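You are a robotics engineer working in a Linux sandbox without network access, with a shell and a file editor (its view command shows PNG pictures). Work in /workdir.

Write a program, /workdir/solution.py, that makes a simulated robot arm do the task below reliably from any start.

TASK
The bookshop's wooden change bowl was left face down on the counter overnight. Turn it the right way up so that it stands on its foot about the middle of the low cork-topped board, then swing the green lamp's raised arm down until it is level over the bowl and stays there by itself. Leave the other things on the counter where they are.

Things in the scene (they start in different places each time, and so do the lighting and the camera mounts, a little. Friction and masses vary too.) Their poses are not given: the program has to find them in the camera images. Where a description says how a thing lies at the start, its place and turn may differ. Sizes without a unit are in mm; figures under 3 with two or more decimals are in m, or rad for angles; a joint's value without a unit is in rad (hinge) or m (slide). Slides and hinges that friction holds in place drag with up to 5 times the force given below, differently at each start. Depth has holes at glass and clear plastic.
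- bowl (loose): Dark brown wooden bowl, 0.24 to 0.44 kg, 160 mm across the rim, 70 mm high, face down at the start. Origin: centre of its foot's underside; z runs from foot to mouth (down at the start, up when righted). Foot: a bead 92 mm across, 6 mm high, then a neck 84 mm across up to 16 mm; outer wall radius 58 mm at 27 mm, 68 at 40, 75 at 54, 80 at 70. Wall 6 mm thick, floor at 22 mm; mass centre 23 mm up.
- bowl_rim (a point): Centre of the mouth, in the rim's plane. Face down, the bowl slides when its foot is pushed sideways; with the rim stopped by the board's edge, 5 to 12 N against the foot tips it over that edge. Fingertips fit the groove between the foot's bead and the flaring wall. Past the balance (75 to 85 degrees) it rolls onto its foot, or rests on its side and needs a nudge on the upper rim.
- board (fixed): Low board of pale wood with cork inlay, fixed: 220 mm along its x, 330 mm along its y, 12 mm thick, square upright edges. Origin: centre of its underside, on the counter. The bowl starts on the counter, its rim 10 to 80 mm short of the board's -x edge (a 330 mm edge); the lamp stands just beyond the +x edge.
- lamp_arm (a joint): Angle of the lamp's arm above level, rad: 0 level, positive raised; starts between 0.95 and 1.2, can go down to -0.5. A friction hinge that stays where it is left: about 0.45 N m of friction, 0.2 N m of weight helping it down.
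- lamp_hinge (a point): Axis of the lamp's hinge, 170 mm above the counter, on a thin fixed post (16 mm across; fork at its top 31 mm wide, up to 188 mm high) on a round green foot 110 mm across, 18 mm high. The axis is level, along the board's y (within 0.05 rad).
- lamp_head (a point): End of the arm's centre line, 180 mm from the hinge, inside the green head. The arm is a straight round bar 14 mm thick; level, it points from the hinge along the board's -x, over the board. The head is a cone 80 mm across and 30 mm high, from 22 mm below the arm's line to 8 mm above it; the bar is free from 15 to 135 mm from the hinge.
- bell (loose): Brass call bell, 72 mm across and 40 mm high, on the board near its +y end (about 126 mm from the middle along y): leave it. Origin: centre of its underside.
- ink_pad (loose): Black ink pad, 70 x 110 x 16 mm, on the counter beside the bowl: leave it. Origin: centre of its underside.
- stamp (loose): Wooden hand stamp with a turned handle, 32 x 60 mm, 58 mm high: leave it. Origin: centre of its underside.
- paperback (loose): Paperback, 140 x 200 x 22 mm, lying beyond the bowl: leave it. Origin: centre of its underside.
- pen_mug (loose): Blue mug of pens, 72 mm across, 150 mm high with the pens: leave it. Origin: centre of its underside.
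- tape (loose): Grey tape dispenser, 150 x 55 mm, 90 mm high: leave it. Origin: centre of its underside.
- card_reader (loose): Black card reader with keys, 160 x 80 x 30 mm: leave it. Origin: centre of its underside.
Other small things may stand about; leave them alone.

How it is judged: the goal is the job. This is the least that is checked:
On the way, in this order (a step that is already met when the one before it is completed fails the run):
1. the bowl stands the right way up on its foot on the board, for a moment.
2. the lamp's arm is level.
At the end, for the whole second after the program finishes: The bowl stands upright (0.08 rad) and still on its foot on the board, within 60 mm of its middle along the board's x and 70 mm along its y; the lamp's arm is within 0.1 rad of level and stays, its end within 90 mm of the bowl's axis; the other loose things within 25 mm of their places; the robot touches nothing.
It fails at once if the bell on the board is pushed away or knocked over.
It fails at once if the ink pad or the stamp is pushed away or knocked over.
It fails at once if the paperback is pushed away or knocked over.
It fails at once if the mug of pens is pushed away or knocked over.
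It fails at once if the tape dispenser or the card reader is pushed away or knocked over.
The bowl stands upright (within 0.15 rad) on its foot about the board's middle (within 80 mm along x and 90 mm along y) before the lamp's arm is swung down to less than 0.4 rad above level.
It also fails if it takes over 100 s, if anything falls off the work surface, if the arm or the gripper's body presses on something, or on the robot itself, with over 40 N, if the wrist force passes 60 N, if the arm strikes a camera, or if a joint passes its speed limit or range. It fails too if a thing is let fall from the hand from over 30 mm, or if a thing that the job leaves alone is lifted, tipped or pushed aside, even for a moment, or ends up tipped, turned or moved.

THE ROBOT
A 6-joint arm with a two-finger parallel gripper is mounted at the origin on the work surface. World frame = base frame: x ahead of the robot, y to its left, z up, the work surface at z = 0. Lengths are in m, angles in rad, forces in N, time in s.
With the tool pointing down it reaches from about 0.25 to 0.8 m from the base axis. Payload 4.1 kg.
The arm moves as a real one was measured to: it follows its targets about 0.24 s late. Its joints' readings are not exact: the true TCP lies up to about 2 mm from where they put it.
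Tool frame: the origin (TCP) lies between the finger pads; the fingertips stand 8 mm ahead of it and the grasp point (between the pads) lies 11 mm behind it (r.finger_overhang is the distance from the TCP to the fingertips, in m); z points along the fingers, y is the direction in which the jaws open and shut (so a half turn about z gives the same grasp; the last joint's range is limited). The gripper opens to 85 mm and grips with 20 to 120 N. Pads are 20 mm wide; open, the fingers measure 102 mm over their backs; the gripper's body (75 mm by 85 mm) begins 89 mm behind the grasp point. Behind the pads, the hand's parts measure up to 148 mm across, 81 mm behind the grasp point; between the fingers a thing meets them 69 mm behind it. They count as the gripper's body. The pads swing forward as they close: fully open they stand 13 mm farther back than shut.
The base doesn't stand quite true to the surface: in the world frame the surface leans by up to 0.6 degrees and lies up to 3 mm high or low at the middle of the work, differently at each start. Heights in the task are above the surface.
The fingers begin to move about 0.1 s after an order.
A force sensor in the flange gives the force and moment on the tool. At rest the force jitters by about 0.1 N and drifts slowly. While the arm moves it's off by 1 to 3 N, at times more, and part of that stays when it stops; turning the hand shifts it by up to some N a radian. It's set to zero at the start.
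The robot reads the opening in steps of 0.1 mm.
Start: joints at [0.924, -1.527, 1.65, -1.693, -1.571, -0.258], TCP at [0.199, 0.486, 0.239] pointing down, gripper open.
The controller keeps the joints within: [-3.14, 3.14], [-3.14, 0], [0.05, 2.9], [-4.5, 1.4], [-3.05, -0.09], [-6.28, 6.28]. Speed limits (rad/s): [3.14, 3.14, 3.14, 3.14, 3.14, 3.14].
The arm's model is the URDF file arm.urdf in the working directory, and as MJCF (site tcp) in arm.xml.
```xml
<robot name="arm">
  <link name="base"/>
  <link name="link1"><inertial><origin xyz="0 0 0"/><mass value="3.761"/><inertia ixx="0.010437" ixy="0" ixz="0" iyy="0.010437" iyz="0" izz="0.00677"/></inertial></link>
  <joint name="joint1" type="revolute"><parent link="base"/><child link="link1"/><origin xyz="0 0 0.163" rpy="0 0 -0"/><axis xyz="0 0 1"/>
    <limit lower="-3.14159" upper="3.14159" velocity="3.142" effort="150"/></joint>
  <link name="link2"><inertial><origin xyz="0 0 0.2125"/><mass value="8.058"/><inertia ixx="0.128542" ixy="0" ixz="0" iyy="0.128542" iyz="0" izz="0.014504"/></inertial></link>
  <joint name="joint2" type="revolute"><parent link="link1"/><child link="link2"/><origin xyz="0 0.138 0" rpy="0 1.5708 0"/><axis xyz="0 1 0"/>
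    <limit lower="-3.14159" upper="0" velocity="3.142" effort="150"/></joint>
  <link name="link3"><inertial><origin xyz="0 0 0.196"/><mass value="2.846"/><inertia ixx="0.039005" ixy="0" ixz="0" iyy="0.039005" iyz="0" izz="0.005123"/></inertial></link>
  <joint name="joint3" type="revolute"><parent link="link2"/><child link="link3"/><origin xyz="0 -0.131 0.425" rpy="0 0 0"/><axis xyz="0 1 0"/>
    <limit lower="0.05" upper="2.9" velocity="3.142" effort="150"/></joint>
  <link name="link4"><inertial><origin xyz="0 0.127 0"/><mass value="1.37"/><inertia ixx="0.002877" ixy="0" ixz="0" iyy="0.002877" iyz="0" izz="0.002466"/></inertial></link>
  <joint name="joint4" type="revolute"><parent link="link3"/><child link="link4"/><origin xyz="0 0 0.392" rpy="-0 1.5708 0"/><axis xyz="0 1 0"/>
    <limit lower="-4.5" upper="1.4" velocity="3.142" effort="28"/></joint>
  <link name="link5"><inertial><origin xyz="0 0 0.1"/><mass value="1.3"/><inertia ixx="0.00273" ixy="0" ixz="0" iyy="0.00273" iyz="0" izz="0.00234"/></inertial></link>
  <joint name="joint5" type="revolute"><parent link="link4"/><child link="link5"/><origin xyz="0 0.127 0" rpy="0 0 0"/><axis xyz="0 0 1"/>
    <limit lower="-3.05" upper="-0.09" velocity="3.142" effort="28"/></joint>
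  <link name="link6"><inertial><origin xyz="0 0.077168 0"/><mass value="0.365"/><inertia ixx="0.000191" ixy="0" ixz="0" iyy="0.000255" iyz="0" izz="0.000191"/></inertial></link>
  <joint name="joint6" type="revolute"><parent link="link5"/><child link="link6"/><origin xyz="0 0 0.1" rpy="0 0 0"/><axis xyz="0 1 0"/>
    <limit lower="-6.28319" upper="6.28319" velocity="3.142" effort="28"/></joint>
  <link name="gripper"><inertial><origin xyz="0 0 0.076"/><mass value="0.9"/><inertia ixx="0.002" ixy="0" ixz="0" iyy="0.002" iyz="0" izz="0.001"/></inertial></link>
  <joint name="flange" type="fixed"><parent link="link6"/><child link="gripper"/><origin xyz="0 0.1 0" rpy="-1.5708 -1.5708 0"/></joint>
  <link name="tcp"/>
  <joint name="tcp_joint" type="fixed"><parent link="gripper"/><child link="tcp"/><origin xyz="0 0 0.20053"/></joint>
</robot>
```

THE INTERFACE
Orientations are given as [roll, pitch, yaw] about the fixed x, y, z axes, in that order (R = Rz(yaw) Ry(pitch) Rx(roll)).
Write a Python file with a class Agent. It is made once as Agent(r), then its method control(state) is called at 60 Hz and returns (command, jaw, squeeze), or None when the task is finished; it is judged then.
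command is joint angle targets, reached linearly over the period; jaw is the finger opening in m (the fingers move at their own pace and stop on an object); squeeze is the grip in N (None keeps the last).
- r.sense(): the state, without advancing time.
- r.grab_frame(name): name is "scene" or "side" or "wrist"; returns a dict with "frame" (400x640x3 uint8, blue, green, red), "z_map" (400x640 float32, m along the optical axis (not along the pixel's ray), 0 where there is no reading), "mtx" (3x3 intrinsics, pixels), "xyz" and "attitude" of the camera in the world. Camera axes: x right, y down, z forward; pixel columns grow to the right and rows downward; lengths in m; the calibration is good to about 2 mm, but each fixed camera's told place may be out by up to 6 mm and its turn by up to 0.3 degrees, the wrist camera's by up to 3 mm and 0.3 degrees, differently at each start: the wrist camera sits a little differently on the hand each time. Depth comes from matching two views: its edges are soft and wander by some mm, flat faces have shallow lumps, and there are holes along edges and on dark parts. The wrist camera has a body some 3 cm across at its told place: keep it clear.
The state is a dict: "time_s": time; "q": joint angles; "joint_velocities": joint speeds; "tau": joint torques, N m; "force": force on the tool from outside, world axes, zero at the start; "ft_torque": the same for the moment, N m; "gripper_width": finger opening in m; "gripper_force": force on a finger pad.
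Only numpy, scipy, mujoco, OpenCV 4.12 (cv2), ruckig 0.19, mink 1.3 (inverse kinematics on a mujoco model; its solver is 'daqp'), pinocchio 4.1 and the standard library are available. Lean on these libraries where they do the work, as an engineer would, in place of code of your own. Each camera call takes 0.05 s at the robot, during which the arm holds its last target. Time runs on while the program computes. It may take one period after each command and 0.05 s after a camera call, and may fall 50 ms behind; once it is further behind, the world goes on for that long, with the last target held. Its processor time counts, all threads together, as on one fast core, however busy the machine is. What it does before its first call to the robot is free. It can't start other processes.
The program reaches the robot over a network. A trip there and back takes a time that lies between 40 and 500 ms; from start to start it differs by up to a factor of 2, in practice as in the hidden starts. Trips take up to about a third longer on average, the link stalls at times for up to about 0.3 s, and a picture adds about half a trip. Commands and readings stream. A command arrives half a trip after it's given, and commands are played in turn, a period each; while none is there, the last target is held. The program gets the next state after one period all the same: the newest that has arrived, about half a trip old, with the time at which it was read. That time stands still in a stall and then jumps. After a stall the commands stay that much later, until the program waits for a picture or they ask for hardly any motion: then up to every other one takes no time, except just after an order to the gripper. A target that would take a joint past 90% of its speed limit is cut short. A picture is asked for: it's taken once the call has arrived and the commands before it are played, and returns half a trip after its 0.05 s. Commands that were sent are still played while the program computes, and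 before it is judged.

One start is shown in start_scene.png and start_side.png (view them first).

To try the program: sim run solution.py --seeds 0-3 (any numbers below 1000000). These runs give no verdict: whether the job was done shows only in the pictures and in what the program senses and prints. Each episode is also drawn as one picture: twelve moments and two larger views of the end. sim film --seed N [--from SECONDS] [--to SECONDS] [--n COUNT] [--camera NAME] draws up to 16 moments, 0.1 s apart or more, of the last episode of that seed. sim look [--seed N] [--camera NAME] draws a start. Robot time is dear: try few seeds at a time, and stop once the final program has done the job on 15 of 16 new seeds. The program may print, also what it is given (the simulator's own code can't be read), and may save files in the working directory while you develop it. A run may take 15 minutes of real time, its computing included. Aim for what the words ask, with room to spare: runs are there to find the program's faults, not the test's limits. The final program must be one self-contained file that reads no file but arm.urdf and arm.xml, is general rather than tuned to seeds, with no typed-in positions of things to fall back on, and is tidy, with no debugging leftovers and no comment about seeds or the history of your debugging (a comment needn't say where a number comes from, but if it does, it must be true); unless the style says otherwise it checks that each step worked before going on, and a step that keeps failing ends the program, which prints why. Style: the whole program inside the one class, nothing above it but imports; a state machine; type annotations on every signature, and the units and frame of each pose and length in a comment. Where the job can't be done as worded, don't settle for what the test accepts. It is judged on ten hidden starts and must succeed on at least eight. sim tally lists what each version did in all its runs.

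View /workdir/start_scene.png

View /workdir/start_side.png

```bash
cd /workdir; ls -la; cat arm.xml; sim --help; nproc
```

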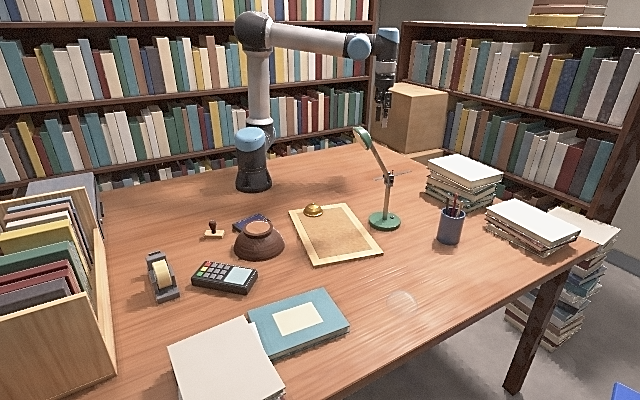

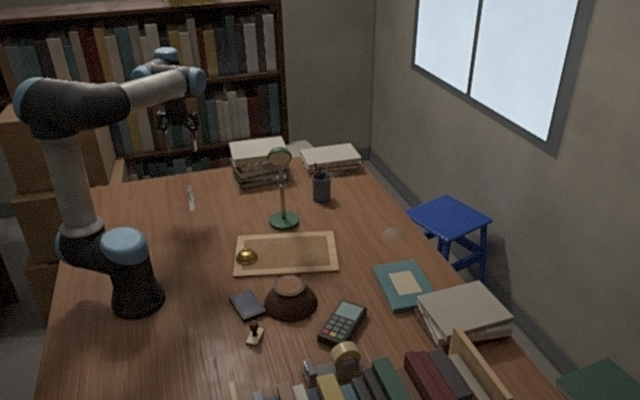

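```text
total 872
drwxr-xr-x  3 agent agent   4096 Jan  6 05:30 .
drwxr-xr-x 23 root  root    4096 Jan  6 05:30 ..
-rw-r--r--  1 agent agent   2854 Jan  1  1970 arm.urdf
-rw-r--r--  1 agent agent   1909 Jan  1  1970 arm.xml
drwxr-xr-x  2 agent agent   4096 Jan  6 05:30 pics
-rw-r--r--  1 agent agent 489393 Jan  1  1970 start_scene.png
-rw-r--r--  1 agent agent 380817 Jan  1  1970 start_side.png
<mujoco model="arm">
  <compiler angle="radian" eulerseq="XYZ"/>
  <worldbody>
    <body name="link1" pos="0 0 0.163" euler="0 0 -0">
      <joint name="joint1" axis="0 0 1" range="-3.14159 3.14159" armature="2.92"/>
      <inertial pos="0 0 0" mass="3.761" fullinertia="0.010437 0.010437 0.00677 0 0 0"/>
      <body name="link2" pos="0 0.138 0" euler="0 1.5708 0">
        <joint name="joint2" axis="0 1 0" range="-3.14159 0" armature="2.92"/>
        <inertial pos="0 0 0.2125" mass="8.058" fullinertia="0.128542 0.128542 0.014504 0 0 0"/>
        <body name="link3" pos="0 -0.131 0.425" euler="0 0 0">
          <joint name="joint3" axis="0 1 0" range="0.05 2.9" armature="2.59"/>
          <inertial pos="0 0 0.196" mass="2.846" fullinertia="0.039005 0.039005 0.005123 0 0 0"/>
          <body name="link4" pos="0 0 0.392" euler="-0 1.5708 0">
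            <joint name="joint4" axis="0 1 0" range="-4.5 1.4" armature="0.303"/>
            <inertial pos="0 0.127 0" mass="1.37" fullinertia="0.002877 0.002877 0.002466 0 0 0"/>
            <body name="link5" pos="0 0.127 0" euler="0 0 0">
              <joint name="joint5" axis="0 0 1" range="-3.05 -0.09" armature="0.298"/>
              <inertial pos="0 0 0.1" mass="1.3" fullinertia="0.00273 0.00273 0.00234 0 0 0"/>
              <body name="link6" pos="0 0 0.1" euler="0 0 0">
                <joint name="joint6" axis="0 1 0" range="-6.28319 6.28319" armature="0.292"/>
                <inertial pos="0 0.077168 0" mass="0.365" fullinertia="0.000191 0.000255 0.000191 0 0 0"/>
                <body name="gripper" pos="0 0.1 0" euler="-1.5708 -1.5708 0">
                  <inertial pos="0 0 0.076" mass="0.9" diaginertia="0.002 0.002 0.001"/>
                  <site name="tcp" pos="0 0 0.20053"/>
                </body>
              </body>
            </body>
          </body>
        </body>
      </body>
    </body>
  </worldbody>
</mujoco>usage: sim [-h] {run,look,film,tally} ...

positional arguments:
  {run,look,film,tally}

options:
  -h, --help            show this help message and exit
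4
```

```bash
cd /workdir; for c in run look film tally; do sim $c --help; done; ls pics; python3 -c "import mujoco,sys;print(mujoco.__version__,sys.version)"; python3 -c "import matplotlib"; pip list 2>/dev/null
```

```bash
cd /workdir; for s in 1 2 3 4; do sim look --seed $s; done; ls pics
```

```text
usage: sim run [-h] [--seeds SEEDS] [--film] program

positional arguments:
  program

options:
  -h, --help     show this help message and exit
  --seeds SEEDS
  --film
usage: sim look [-h] [--seed SEED] [--camera CAMERA]

options:
  -h, --help       show this help message and exit
  --seed SEED
  --camera CAMERA
usage: sim film [-h] [--seed SEED] [--from START] [--to STOP] [--n N]
                [--camera CAMERA]

options:
  -h, --help       show this help message and exit
  --seed SEED
  --from START
  --to STOP
  --n N
  --camera CAMERA
usage: sim tally [-h] [program]

positional arguments:
  program

options:
  -h, --help  show this help message and exit
3.10.0 3.13.15 (main, Aug  5 2026, 12:25:43) [GCC 15.3.0]
Traceback (most recent call last):
  File "<string>", line 1, in <module>
    import matplotlib
ModuleNotFoundError: No module named 'matplotlib'
```

```text
picture: /workdir/pics/look_1.png
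picture: /workdir/pics/look_2.png
picture: /workdir/pics/look_3.png
picture: /workdir/pics/look_4.png
look_1.png
look_2.png
look_3.png
look_4.png
```

View /workdir/pics/look_1.png

View /workdir/pics/look_2.png

View /workdir/pics/look_3.png

View /workdir/pics/look_4.png

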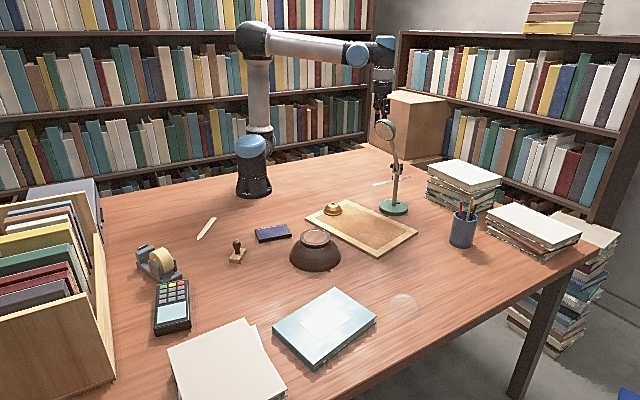

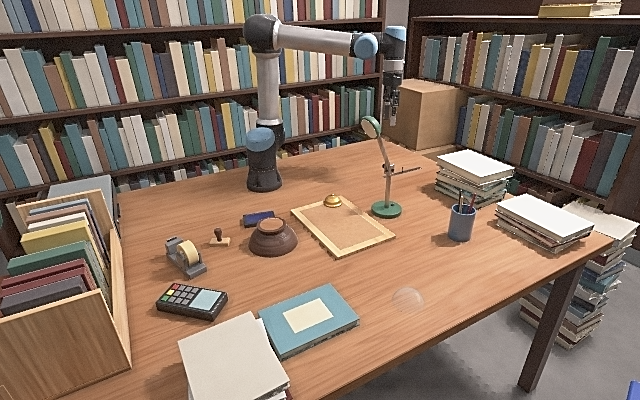

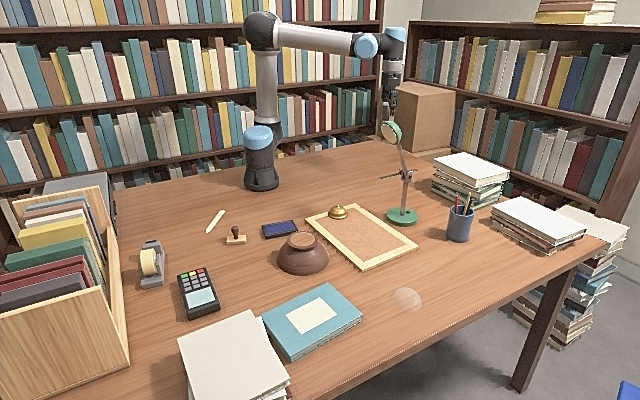

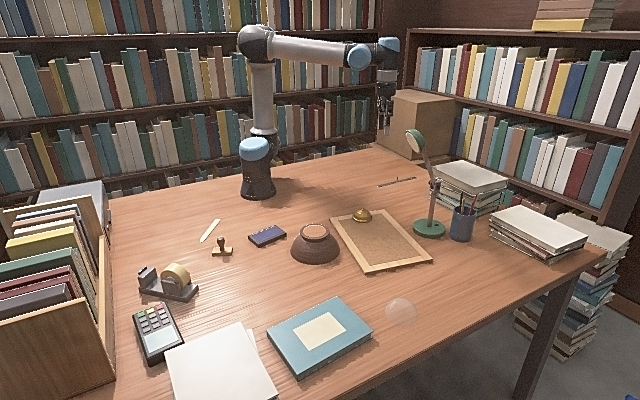

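```bash
mkdir -p /workdir/dev/data; cd /workdir; cat > dev/probe.py <<'E'
import numpy as np, mujoco, pickle, time, os
from scipy.spatial.transform import Rotation as Ro
class Agent:
    def __init__(s,r):
        s.r=r; s.m=mujoco.MjModel.from_xml_path('arm.xml'); s.d=mujoco.MjData(s.m); s.g=s.run(); s.jaw=.085; s.out={}; s.log=[]
        print([a for a in dir(r) if not a.startswith('_')], r.finger_overhang)
    def fk(s,q):
        s.d.qpos[:]=q; mujoco.mj_kinematics(s.m,s.d); mujoco.mj_comPos(s.m,s.d)
        return s.d.site_xpos[0].copy(), s.d.site_xmat[0].reshape(3,3).copy()
    def ik(s,p,R,q):
        q=q.copy(); J=np.zeros((6,6))
        for i in range(100):
            a,B=s.fk(q); e=np.r_[p-a,Ro.from_matrix(R@B.T).as_rotvec()]
            mujoco.mj_jacSite(s.m,s.d,J[:3],J[3:],0); dq=np.linalg.solve(J,e); q+=dq*min(1,.2/(abs(dq).max()+1e-9))
        return q
    def go(s,p,R,T):
        q0=s.q.copy(); q1=s.ik(np.array(p),R,q0); print(q1)
        n=int(T*60)
        for i in range(n):
            u=(i+1)/n; s.q=q0+(q1-q0)*(u**3*(10-15*u+6*u*u)); yield
        for i in range(50): yield
    def grab(s,k,n):
        t=s.r.sense()['time_s']; f=s.r.grab_frame(n); f['state']=s.r.sense(); f['fk']=s.fk(s.q); s.out[k]=f; print(k,t,f['state']['time_s'],f['xyz'],f['attitude'])
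    def run(s):
        s.q=np.array(s.st['q']); print(s.fk(s.q))
        s.grab('scene','scene'); s.grab('side','side'); s.grab('w0','wrist')
        p,R=s.fk(s.q)
        D=lambda yaw: Ro.from_euler('xyz',[np.pi,0,yaw]).as_matrix()
        y0=np.arctan2(R[1,0],R[0,0]); print(y0)
        yield from s.go([p[0],p[1],.45],R,1.2)
        yield from s.go([.5,-.15,.42],D(np.pi/2),2.5)
        s.grab('w1','wrist'); s.grab('scene1','scene'); s.grab('side1','side')
        s.jaw=0
        yield from s.go([.5,-.2,.22],D(np.pi/2),1.5)
        s.grab('w2','wrist'); s.grab('scene2','scene'); s.grab('side2','side')
        s.out['log']=s.log
        k=len(os.listdir('dev/data')); pickle.dump(s.out,open(f'dev/data/p{k}.pkl','wb'))
    def control(s,st):
        s.st=st
        try: next(s.g)
        except StopIteration: return None
        s.log.append((st,s.q.copy()))
        return s.q,s.jaw,40
E
sim run dev/probe.py --seeds 1
```

```text
seed 1: ran (10.59 s)
  peaks (forces smoothed over 0.04 s; joint_speed as a share of its limit): {'wrist_N': 0.92, 'joint_speed': 0.43}
  printed:
    ['Unreachable', 'finger_overhang', 'grab_frame', 'sense'] 0.008
    (array([0.19900815, 0.48580427, 0.23914848]), array([[ 3.79071449e-01,  9.25367404e-01, -6.09763661e-05],
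           [ 9.25367400e-01, -3.79071453e-01, -9.27171086e-05],
           [-1.08911790e-04, -2.12791327e-05, -9.99999994e-01]]))
    scene 0.0 0.125 [ 1.31835427 -0.46213102  0.62119948] [-2.01923637 -0.00410472  1.03610476]
    side 0.125 0.3083 [ 0.20800844 -1.26994518  1.02476333] [-2.13500984  0.03145122 -0.29748851]
    w0 0.3083 0.4833 [0.21142149 0.55504223 0.41990271] [ 2.90698480e+00 -1.02509944e-03 -3.88919478e-01]
    1.1820036747690046
    [ 0.923904   -1.44716031  1.01048903 -1.13402072 -1.5708     -0.258096  ]
    [-0.55106    -1.48560439  1.13653522 -1.22173137 -1.57079825 -2.12185266]
    w1 5.85 6.0417 [ 0.48523946 -0.08122846  0.6007564 ] [ 2.90707552e+00 -1.04782685e-03 -1.37100979e-04]
    scene1 6.0417 6.2167 [ 1.31835427 -0.46213102  0.62119948] [-2.01923637 -0.00410472  1.03610476]
    side1 6.2167 6.3917 [ 0.20800844 -1.26994518  1.02476333] [-2.13500984  0.03145122 -0.29748851]
    [-0.63197984 -1.48793639  1.65713544 -1.73999976 -1.5707985  -2.2027725 ]
    w2 8.7167 8.8917 [ 0.48523809 -0.13124147  0.40077049] [ 2.90707636e+00 -1.04609236e-03 -1.27402472e-04]
    scene2 8.8917 9.075 [ 1.31835427 -0.46213102  0.62119948] [-2.01923637 -0.00410472  1.03610476]
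    side2 9.075 9.25 [ 0.20800844 -1.26994518  1.02476333] [-2.13500984  0.03145122 -0.29748851]
seed 1 drawn, picture: /workdir/pics/film_1_1.png
1 run
```

```bash
cd /workdir; cat > dev/v.py <<'E'
import pickle,cv2,numpy as np,sys
from scipy.spatial.transform import Rotation as Ro
def cloud(f):
    K=f['mtx'];z=f['z_map'];v,u=np.indices(z.shape)
    P=np.stack([(u-K[0,2])/K[0,0]*z,(v-K[1,2])/K[1,1]*z,z],-1)
    return P@Ro.from_euler('xyz',f['attitude']).as_matrix().T+f['xyz']
def hv(f,lo=-.01,hi=.09):
    P=cloud(f);h=cv2.applyColorMap(np.clip((P[...,2]-lo)/(hi-lo)*255,0,255).astype(np.uint8),cv2.COLORMAP_TURBO);h[f['z_map']==0]=0
    return np.hstack([f['frame'],h])
if __name__=='__main__':
    o=pickle.load(open(sys.argv[1],'rb'))
    cv2.imwrite('dev/a.png',np.vstack([hv(o[k]) for k in sys.argv[2:]]))
    for k in sys.argv[2:]: print(o[k]['mtx'])
E
python3 dev/v.py dev/data/p0.pkl w1 w2 scene; cp dev/a.png dev/b.png
python3 -c "
import pickle,cv2,numpy as np
o=pickle.load(open('dev/data/p0.pkl','rb'))
a=o['scene2']['frame'][60:280,220:420];b=o['side2']['frame'][100:320,200:400]
cv2.imwrite('dev/a.png',cv2.resize(np.hstack([a,b]),None,fx=4,fy=4,interpolation=cv2.INTER_CUBIC))"
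```

View /workdir/dev/b.png

View /workdir/dev/a.png

View /workdir/pics/film_1_1.png

```text
[[430.19108673   0.         315.74191126]
 [  0.         430.19108673 192.6827917 ]
 [  0.           0.           1.        ]]
[[430.19108673   0.         315.74191126]
 [  0.         430.19108673 192.6827917 ]
 [  0.           0.           1.        ]]
[[357.62380788   0.         319.4536815 ]
 [  0.         357.62380788 199.44048123]
 [  0.           0.           1.        ]]
```

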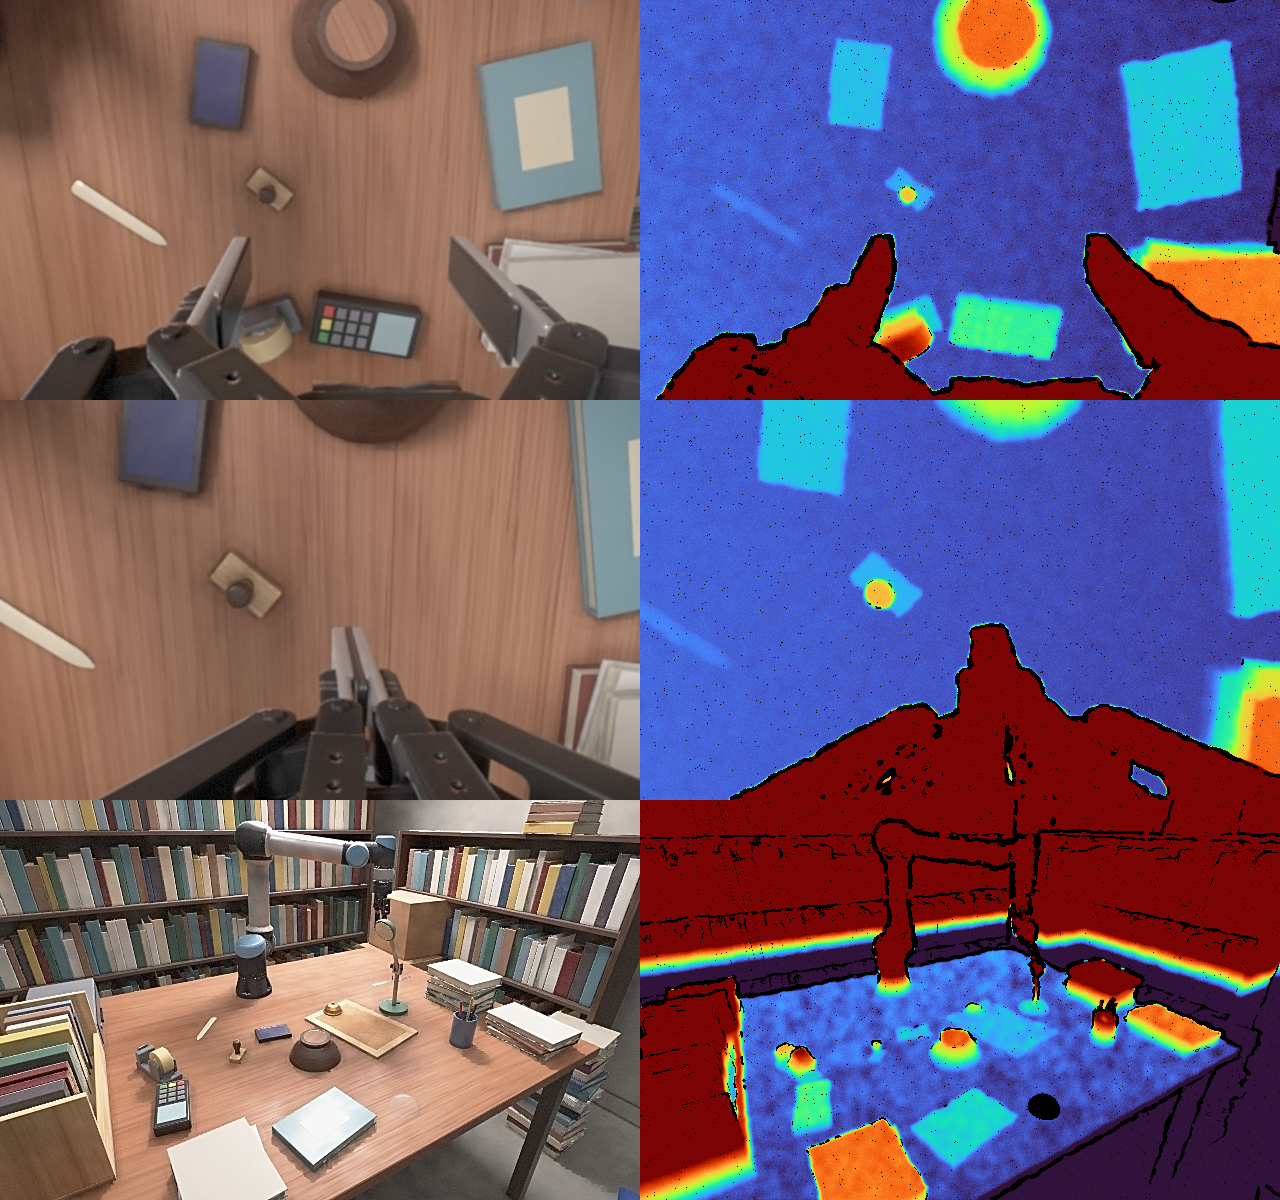

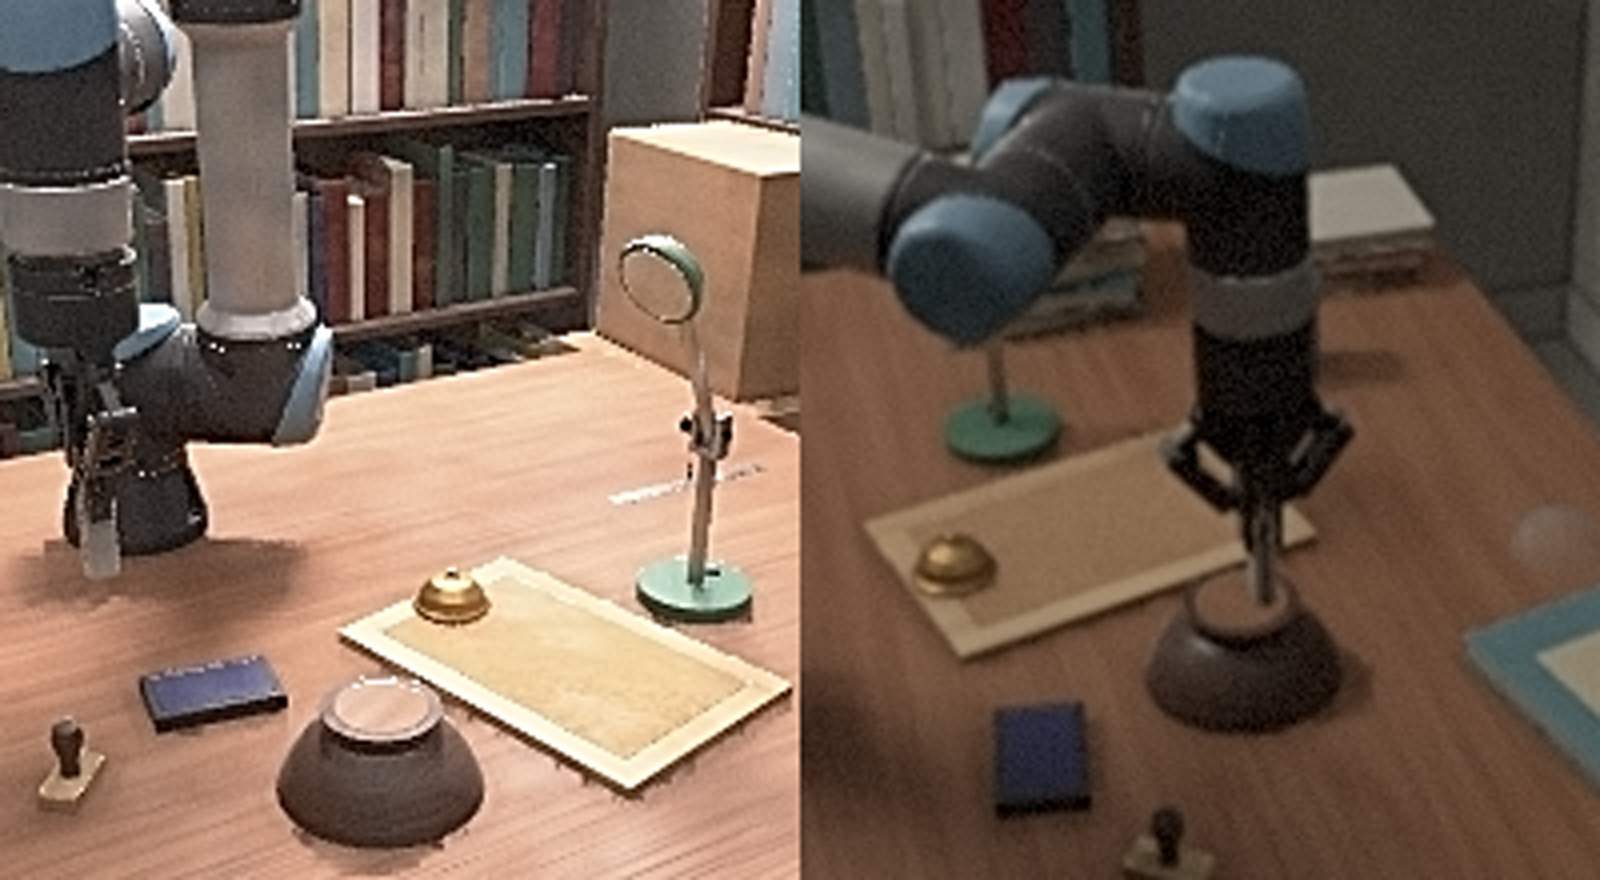

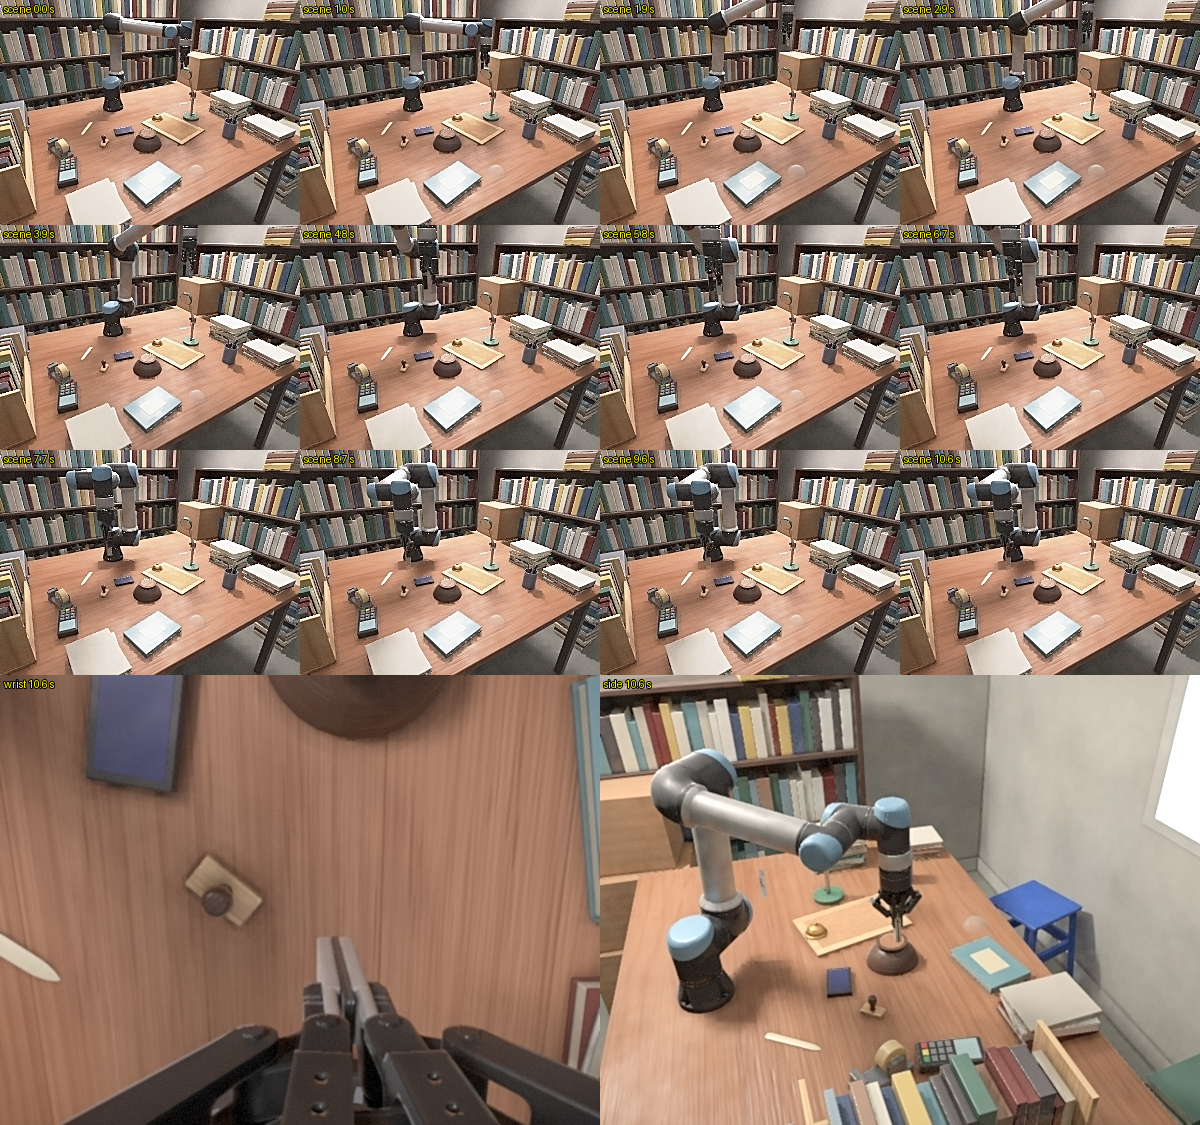

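```bash
cd /workdir; cat > dev/model.py <<'E'
import numpy as np, mujoco
PROF=np.array([(80,0),(75,16),(68,30),(58,43),(42,54)])*1e-3
def build(mass=.34,mu_t=.5,mu_b=.5,mu_f=.8,w=.04,mode='V',k=30000,N=24,ph=0,gap=0.0):
    A='';G=''
    for i in range(len(PROF)-1):
        for j in range(N):
            v=[]
            for a in (ph+2*np.pi*j/N,ph+2*np.pi*(j+1)/N):
                for r,h in PROF[i:i+2]:
                    for rr in (r,r-.007): v+=[rr*np.cos(a),rr*np.sin(a),h]
            A+=f'<mesh name="m{i}_{j}" vertex="{" ".join(map(str,v))}"/>'; G+=f'<geom class="b" type="mesh" mesh="m{i}_{j}"/>'
    if mode=='V': F=''.join(f'<geom class="f" type="box" size=".011 .0038 .03" pos="-.011 {s*(w/2+.0038)} .03"/>' for s in(1,-1))
    elif mode=='T': F='<geom class="f" type="box" size=".004 .011 .03" pos="-.004 0 .03"/>'
    else: F='<geom class="f" type="box" size=".0076 .011 .03" pos="-.0076 0 .03"/>'
    x=f'''<mujoco><compiler angle="radian"/><option timestep=".002" cone="elliptic" impratio="10" integrator="implicitfast"/>
<default><geom solref=".006 1" solimp=".95 .99 .001"/><default class="b"><geom friction=".01" contype="1" conaffinity="0"/></default>
<default class="f"><geom friction="{mu_f}" contype="0" conaffinity="1" mass=".5"/></default></default><asset>{A}</asset>
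<worldbody><geom type="plane" size="1 1 1" friction="{mu_t}" contype="0"/><geom type="box" size=".11 .165 .006" pos=".11 0 .006" friction="{mu_b}" contype="0"/>
<body name="bowl" pos="{-.08-gap} 0 0"><freejoint/><inertial pos="0 0 .047" mass="{mass}" diaginertia="{mass*.0016} {mass*.0016} {mass*.0026}"/>{G}
<geom class="b" type="cylinder" size=".042 .008" pos="0 0 .056"/><geom class="b" type="cylinder" size=".046 .003" pos="0 0 .067"/></body>
<body name="hand" gravcomp="1"><joint name="x" type="slide" axis="1 0 0" armature="5"/><joint name="y" type="slide" axis="0 1 0" armature="5"/><joint name="z" type="slide" axis="0 0 1" armature="5"/><joint name="p" axis="0 -1 0" armature=".3"/>{F}</body></worldbody>
<actuator>{"".join(f'<position joint="{j}" kp="{k}" kv="{2*np.sqrt(6*k)}"/>' for j in "xyz")}<position joint="p" kp="2000" kv="50"/></actuator></mujoco>'''
    return mujoco.MjModel.from_xml_string(x)
def ladder(th):
    "bowl-frame (x toward board, h) -> world (x,z): returns origin,R"
    c,s=np.cos(th),np.sin(th); R=np.array([[c,s],[-s,c]])
    P=(PROF-PROF[0])@R.T
    i=np.argmax(P[:,1]>=.012); xe=P[i-1,0]+(P[i,0]-P[i-1,0])*(.012-P[i-1,1])/(P[i,1]-P[i-1,1])
    return np.array([-max(xe,0),0])-R@PROF[0],R
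def bowlstate(d):
    R=d.xmat[1].reshape(3,3); z=R[:,2]
    return np.degrees(np.arctan2(np.hypot(z[0],z[1]),z[2])),d.xpos[1]+R@[0,0,.07],np.degrees(np.arctan2(z[1],z[0]))
def sim(way,err=(0,0,0),verbose=False,**kw):
    "way: list of (dt,x,z,beta)"
    m=build(**kw);d=mujoco.MjData(m); T=np.cumsum([w[0] for w in way]);W=np.array([w[1:] for w in way])
    def tg(t): x,z,b=[np.interp(t,T,W[:,i]) for i in range(3)]; return [x+err[0],err[1],z+err[2],b]
    d.qpos[7:]=tg(0); fm=0;fs=np.zeros(3);mx=0;n=0
    while d.time<T[-1]:
        d.ctrl[:]=tg(d.time); mujoco.mj_step(m,d,10); fs+=.4*(d.qfrc_constraint[6:9]-fs); fm=max(fm,np.linalg.norm(fs)); n+=1
        mx=max(mx,bowlstate(d)[0])
        if verbose and n%15==0:
            a,p,y=bowlstate(d); R=d.xmat[1].reshape(3,3); print(f't{d.time:.1f} th{a:.1f} yaw{y:.0f} foot',(p*1e3).round(),'tip',(R.T@(d.xpos[2]-d.xpos[1])*1e3).round(1),'F',fs.round(1))
    a,p,y=bowlstate(d); return a,p,fm,mx
E
cat > dev/t1.py <<'E'
import sys; sys.path.insert(0,'dev')
from model import *
from multiprocessing import Pool
np.set_printoptions(suppress=True,linewidth=200)
def path(mode,w,b0,b1,cx,cz,thend=85,T=5):
    ths=np.radians(np.linspace(0,thend,30)); way=[]
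    xb=np.sqrt(.046**2-(w/2)**2) if mode=='V' else .046
    for th in ths:
        o,R=ladder(th); p=o+R@[-xb+cx,cz]; b=np.radians(max(b0-np.degrees(th),b1)); way.append((T/30,p[0],p[1],b))
    way=[(0,way[0][1]-.015,way[0][2],way[0][3]),(1,*way[0][1:])]+way
    e=way[-1]; way+=[(.3,*e[1:]),(1,e[1]+.01,e[2]+.08,e[3]),(1.5,e[1]+.01,e[2]+.08,e[3])]
    return way
def job(a):
    cfg,i=a; g=np.random.default_rng(i)
    kw=dict(mass=g.uniform(.24,.44),mu_t=g.uniform(.25,.7),mu_b=g.uniform(.3,.8),mu_f=g.uniform(.5,1.1),ph=g.uniform(0,1),mode=cfg[0],w=cfg[1])
    err=g.uniform(-1,1,3)*[.002,.004,.002]
    a,p,f,mx=sim(path(*cfg),err,**kw); return a,p[0]*1e3,p[1]*1e3,f
if __name__=='__main__':
    with Pool(4) as P:
      for cfg in [('V',.04,45,-10,.002,.061),('V',.04,35,-10,.002,.060),('V',.04,45,-25,.002,.061),('V',.04,45,-10,.0,.062),('T',0,45,-10,.002,.061),('T',0,45,0,.002,.062),('C',0,45,-10,.002,.061)]:
        r=np.array(P.map(job,[(cfg,i) for i in range(16)])); print(cfg); print(r.T.round().astype(int))
E
time python3 dev/t1.py
```

```text
('V', 0.04, 45, -10, 0.002, 0.061)
[[107 107 180 180 180 107 107 180 107 107 180 161 107 180 107 107]
 [ 37  37  24  79  68  37  36  69  36  37  79  68  37  82  37  34]
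 [ -4 -16 -18  -4 -45  12  24 -46  18   6  28  25  -3  15 -11 -60]
 [111 217 232 226 378 226 170 123 207 158 150 221 220 303 184 210]]
('V', 0.04, 35, -10, 0.002, 0.06)
[[107 107 180 180 179 107 107 180 107 107 180 107 107 180 107 107]
 [ 36  36  78  76  63  37  37  75  38  37  76  34  37  72  37  36]
 [ -2  -8 -53 -28 -56 -26   6 -31   1  -4  23  43 -22 -42 -12 -50]
 [128 228 283 236 387 241 187 135 223 166 163 276 232 328 189 220]]
('V', 0.04, 45, -25, 0.002, 0.061)
[[107 107 180 177 180 107 107 180 107 107 170 107 107 171 107 107]
 [ 37  37  74  68  82  37  36  48  38  37  72  37  38  76  39  35]
 [ -7  -8  16 -36  -5  -4   7 -69  -1   6  49  -3 -20  33 -15 -62]
 [100 120 110 142 191 124 128 178 136 170 218  86 119 124 153 126]]
('V', 0.04, 45, -10, 0.0, 0.062)
[[107 107 180 180 180 107 107 172 107 109 180 107 107 178 180 107]
 [ 36  36  75  80  69  37  35  68  36  41  80  38  36  75  66  36]
 [ -9  -8 -13 -10 -58 -35   4 -29  -4  16   9 -19  -1 -38 -38 -49]
 [ 95 173 133 145 258 163 122  40 168 156  92 124 164 163 188 162]]
('T', 0, 45, -10, 0.002, 0.061)
[[107 107 113 107 180 107 107 109 107 107 107 107 107 109 113 107]
 [ 36  38  48  38  95  38  38  41  37  36  34  38  37  42  48  38]
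 [ -8  -6  -4  -2  -3  -5   5  -8  -2   0   8   1  -3  -4  -1  -6]
 [  7  42   7  29  10  15  19   9  40  24  11   9  11  10  41   7]]
('T', 0, 45, 0, 0.002, 0.062)
[[107 107 110 107 180 107 107 107 107 107 107 107 107 108 107 107]
 [ 37  37  43  30  95  37  37  38  36  37  32  38  38  39  37  36]
 [-10  -6  -4  -3  -3   2   5  -8 -12   6   6   1  -3  -4  -1  -6]
 [  8  41   8  43   8  16  19  10  50  28  11   7  14   7  39   9]]
('C', 0, 45, -10, 0.002, 0.061)
[[107 107 180 107 180 107 107 113 107 107 180 107 107 180 108 107]
 [ 37  36  79  38  94  37  36  47  36  36  77  36  36  79  40  37]
 [ 34  36  -4   1  -3  -5   4  -7  -2   3   4   0  -2  -4   0  -6]
 [ 24 113  77  80 107  98  55  14 123  80  21  60 100  75 117  72]]

real	0m4.858s
user	0m18.375s
sys	0m0.120s
```

```bash
cd /workdir; cat > dev/t2.py <<'E'
import sys; sys.path.insert(0,'dev')
from model import *
from t1 import path
from multiprocessing import Pool
def job(a):
    b0,b1,ex,ez,mu=a
    a,p,f,mx=sim(path('T',0,b0,b1,.002,.061),(ex*1e-3,.003,ez*1e-3),mode='T',k=15000,mu_f=mu[0],mu_t=mu[1],mu_b=mu[1],mass=.4); return f'{int(f):4d}' if a>95 else '   .'
if __name__=='__main__':
    with Pool(4) as P:
      for b0,b1 in [(30,-10),(45,0),(60,0),(60,15)]:
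        print(b0,b1,'cols ex -8..4; rows ez; mu_f/mu_t = 1/.6 | .6/.3 | .6/.7')
        for ez in range(6,-7,-2):
            print(f'{ez:3d}',' |'.join(''.join(P.map(job,[(b0,b1,ex,ez,mu) for ex in range(-8,5,2)])) for mu in[(1,.6),(.6,.3),(.6,.7)]))
E
time python3 dev/t2.py
python3 - <<'E'
import sys; sys.path.insert(0,'dev')
from v import *
o=pickle.load(open('dev/data/p0.pkl','rb'))
ims=[]
for k in('w0','w1','w2'):
    f=o[k];p,R=f['fk'];P=(cloud(f)-p)@R; m=(f['z_map']>0)&(f['z_map']<.23)
    print((f['xyz']-p)@R, Ro.from_matrix(R.T@Ro.from_euler('xyz',f['attitude']).as_matrix()).as_euler('xyz'),f['state']['gripper_width'])
    Q=P[m]*1e3;C=f['frame'][m]
    im=np.full((500,1500,3),255,np.uint8)
    for g in range(-80,81,10): cv2.line(im,(500+g*6,0),(500+g*6,499),(255,220,200)); cv2.line(im,(0,400+g*6),(1499,400+g*6),(255,220,200));cv2.line(im,(1250+g*6,0),(1250+g*6,499),(200,255,200)) if abs(g)<40 else 0
    for q,c in zip(Q,C):
        if q[2]>-65:
            cv2.circle(im,(int(500+q[1]*6),int(400+q[2]*6)),1,c.tolist()); cv2.circle(im,(int(1250+q[0]*6),int(400+q[2]*6)),1,c.tolist())
    ims.append(im)
cv2.imwrite('dev/a.png',np.vstack(ims[1:]))
a=o['w1']['frame'][220:380,160:560];b=o['w2']['frame'][210:330,160:560]
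cv2.imwrite('dev/b.png',cv2.resize(np.vstack([a,b]),None,fx=4,fy=4,interpolation=cv2.INTER_CUBIC))
E
```

View /workdir/dev/a.png

View /workdir/dev/b.png

```text
30 -10 cols ex -8..4; rows ez; mu_f/mu_t = 1/.6 | .6/.3 | .6/.7
  6    .   .   .   .   .   .  73 |   .   .   .   .   .   .  73 |   .   .   .   .   .   .   .
  4    .   .   .  47  24  49  74 |   .   .   .  47  24  49  75 |   .   .   .  49  24  49  75
  2    .   .  79  31  29  22  18 |   .   .  75  40  12  12  10 |   .   .  78   9   5  12   6
  0    . 121  82  40  33  31  28 |   . 117  77  17  13  12   8 |   . 123  84   6   5   7   8
 -2  167 130  47  39  37  31  24 |   . 124  23  23  16  14  15 |   . 132  27  14   9  10  15
 -4  177  82  57  49  44  38  33 | 170  90  48  35  25  16  32 | 179  80  54  41  28  16  32
 -6  180 101  92  86  74  67  57 | 176  87  75  59  48  41  43 | 183  96  80  67  54  49  45
45 0 cols ex -8..4; rows ez; mu_f/mu_t = 1/.6 | .6/.3 | .6/.7
  6    .   .   .   .   .   .  75 |   .   .   .   .   .   .  73 |   .   .   .   .   .   .   .
  4    .   .   .  47  30  49  74 |   .   .   .  47  24  49  73 |   .   .   .  46  24  49  74
  2    .   .  80  35  33  26  20 |   .   .  76  40  14  11  18 |   .   .  79  11   6   8   7
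  0    . 121  82  43  43  29  24 |   . 117  77  18  15  15  19 |   . 123  84  12   7   7  19
 -2  168 132  39  39  39  33  25 |   . 124  35  23  17  14  25 |   . 132  35  24  10  10  25
 -4  177  79  71  62  50  47  39 | 170  88  57  44  34  22  32 | 179  78  61  51  38  23  32
 -6  178 110  98  86  80  80  69 | 177  96  85  69  56  49  50 | 180 101  94  73  62  53  52
60 0 cols ex -8..4; rows ez; mu_f/mu_t = 1/.6 | .6/.3 | .6/.7
  6    .   .   .   .   .   .  73 |   .   .   .   .   .   .  73 |   .   .   .   .   .   .   .
  4    .   .   .  46  25  49  75 |   .   .   .  47  24  49  75 |   .   .   .  46  24  49  74
  2    .   .  79  39  36  23  21 |   .   .  76  15  14  12  16 |   .   .  78   6   8   8  16
  0    . 121  82  42  33  29  25 |   . 119  77  18  15  13  24 |   . 123  83   9   8   9  25
 -2  170 130  41  32  40  30  29 |   . 123  35  23  18  15  25 |   . 132  35  25  11   8  25
 -4  177  76  64  46  43  43  49 | 170  88  57  44  31  23  40 | 179  79  62  49  39  28  40
 -6  223 102  89  78  96  86  91 | 179  96  83  69  56  49  63 | 195 102  87  82  62  64  66
60 15 cols ex -8..4; rows ez; mu_f/mu_t = 1/.6 | .6/.3 | .6/.7
  6    .   .   .   .   .  49  73 |   .   .   .   .   .  49  73 |   .   .   .   .   .  49  73
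  4    .   .   .  51  27  49  75 |   .   .   .  50  24  49  75 |   .   .   .  43  24  49  74
  2    .   .  82  39  34  25  20 |   .   .  79  17  17  12  16 |   .   .  80   8   8   7  16
  0    . 124  83  44  33  29  29 |   . 120  75  23  17  14  24 |   . 126  77  16  10   8  25
 -2  173 132  54  40  39  32  28 |   . 125  52  39  23  17  25 |   . 134  56  41  37  15  25
 -4  179  95  83  69  71  80  54 | 173  87  75  62  53  36  40 | 181  93  81  69  53  42  40
 -6  187 122 110  98 121 106 107 | 178 114 100  87  72  62  63 | 190 120 110  99  87  83  68
[ 0.06875641 -0.01476307 -0.1807614 ] [-2.34498938e-01  1.04636475e-03  1.57092326e+00] 0.085455
[ 0.06877154 -0.01476054 -0.1807564 ] [-2.34517137e-01  1.04782685e-03  1.57093343e+00] 0.08505
[ 0.06875853 -0.01476191 -0.18077049] [-2.34516297e-01  1.04609236e-03  1.57092373e+00] 0.0

real	0m24.169s
user	1m22.786s
sys	0m0.461s
```

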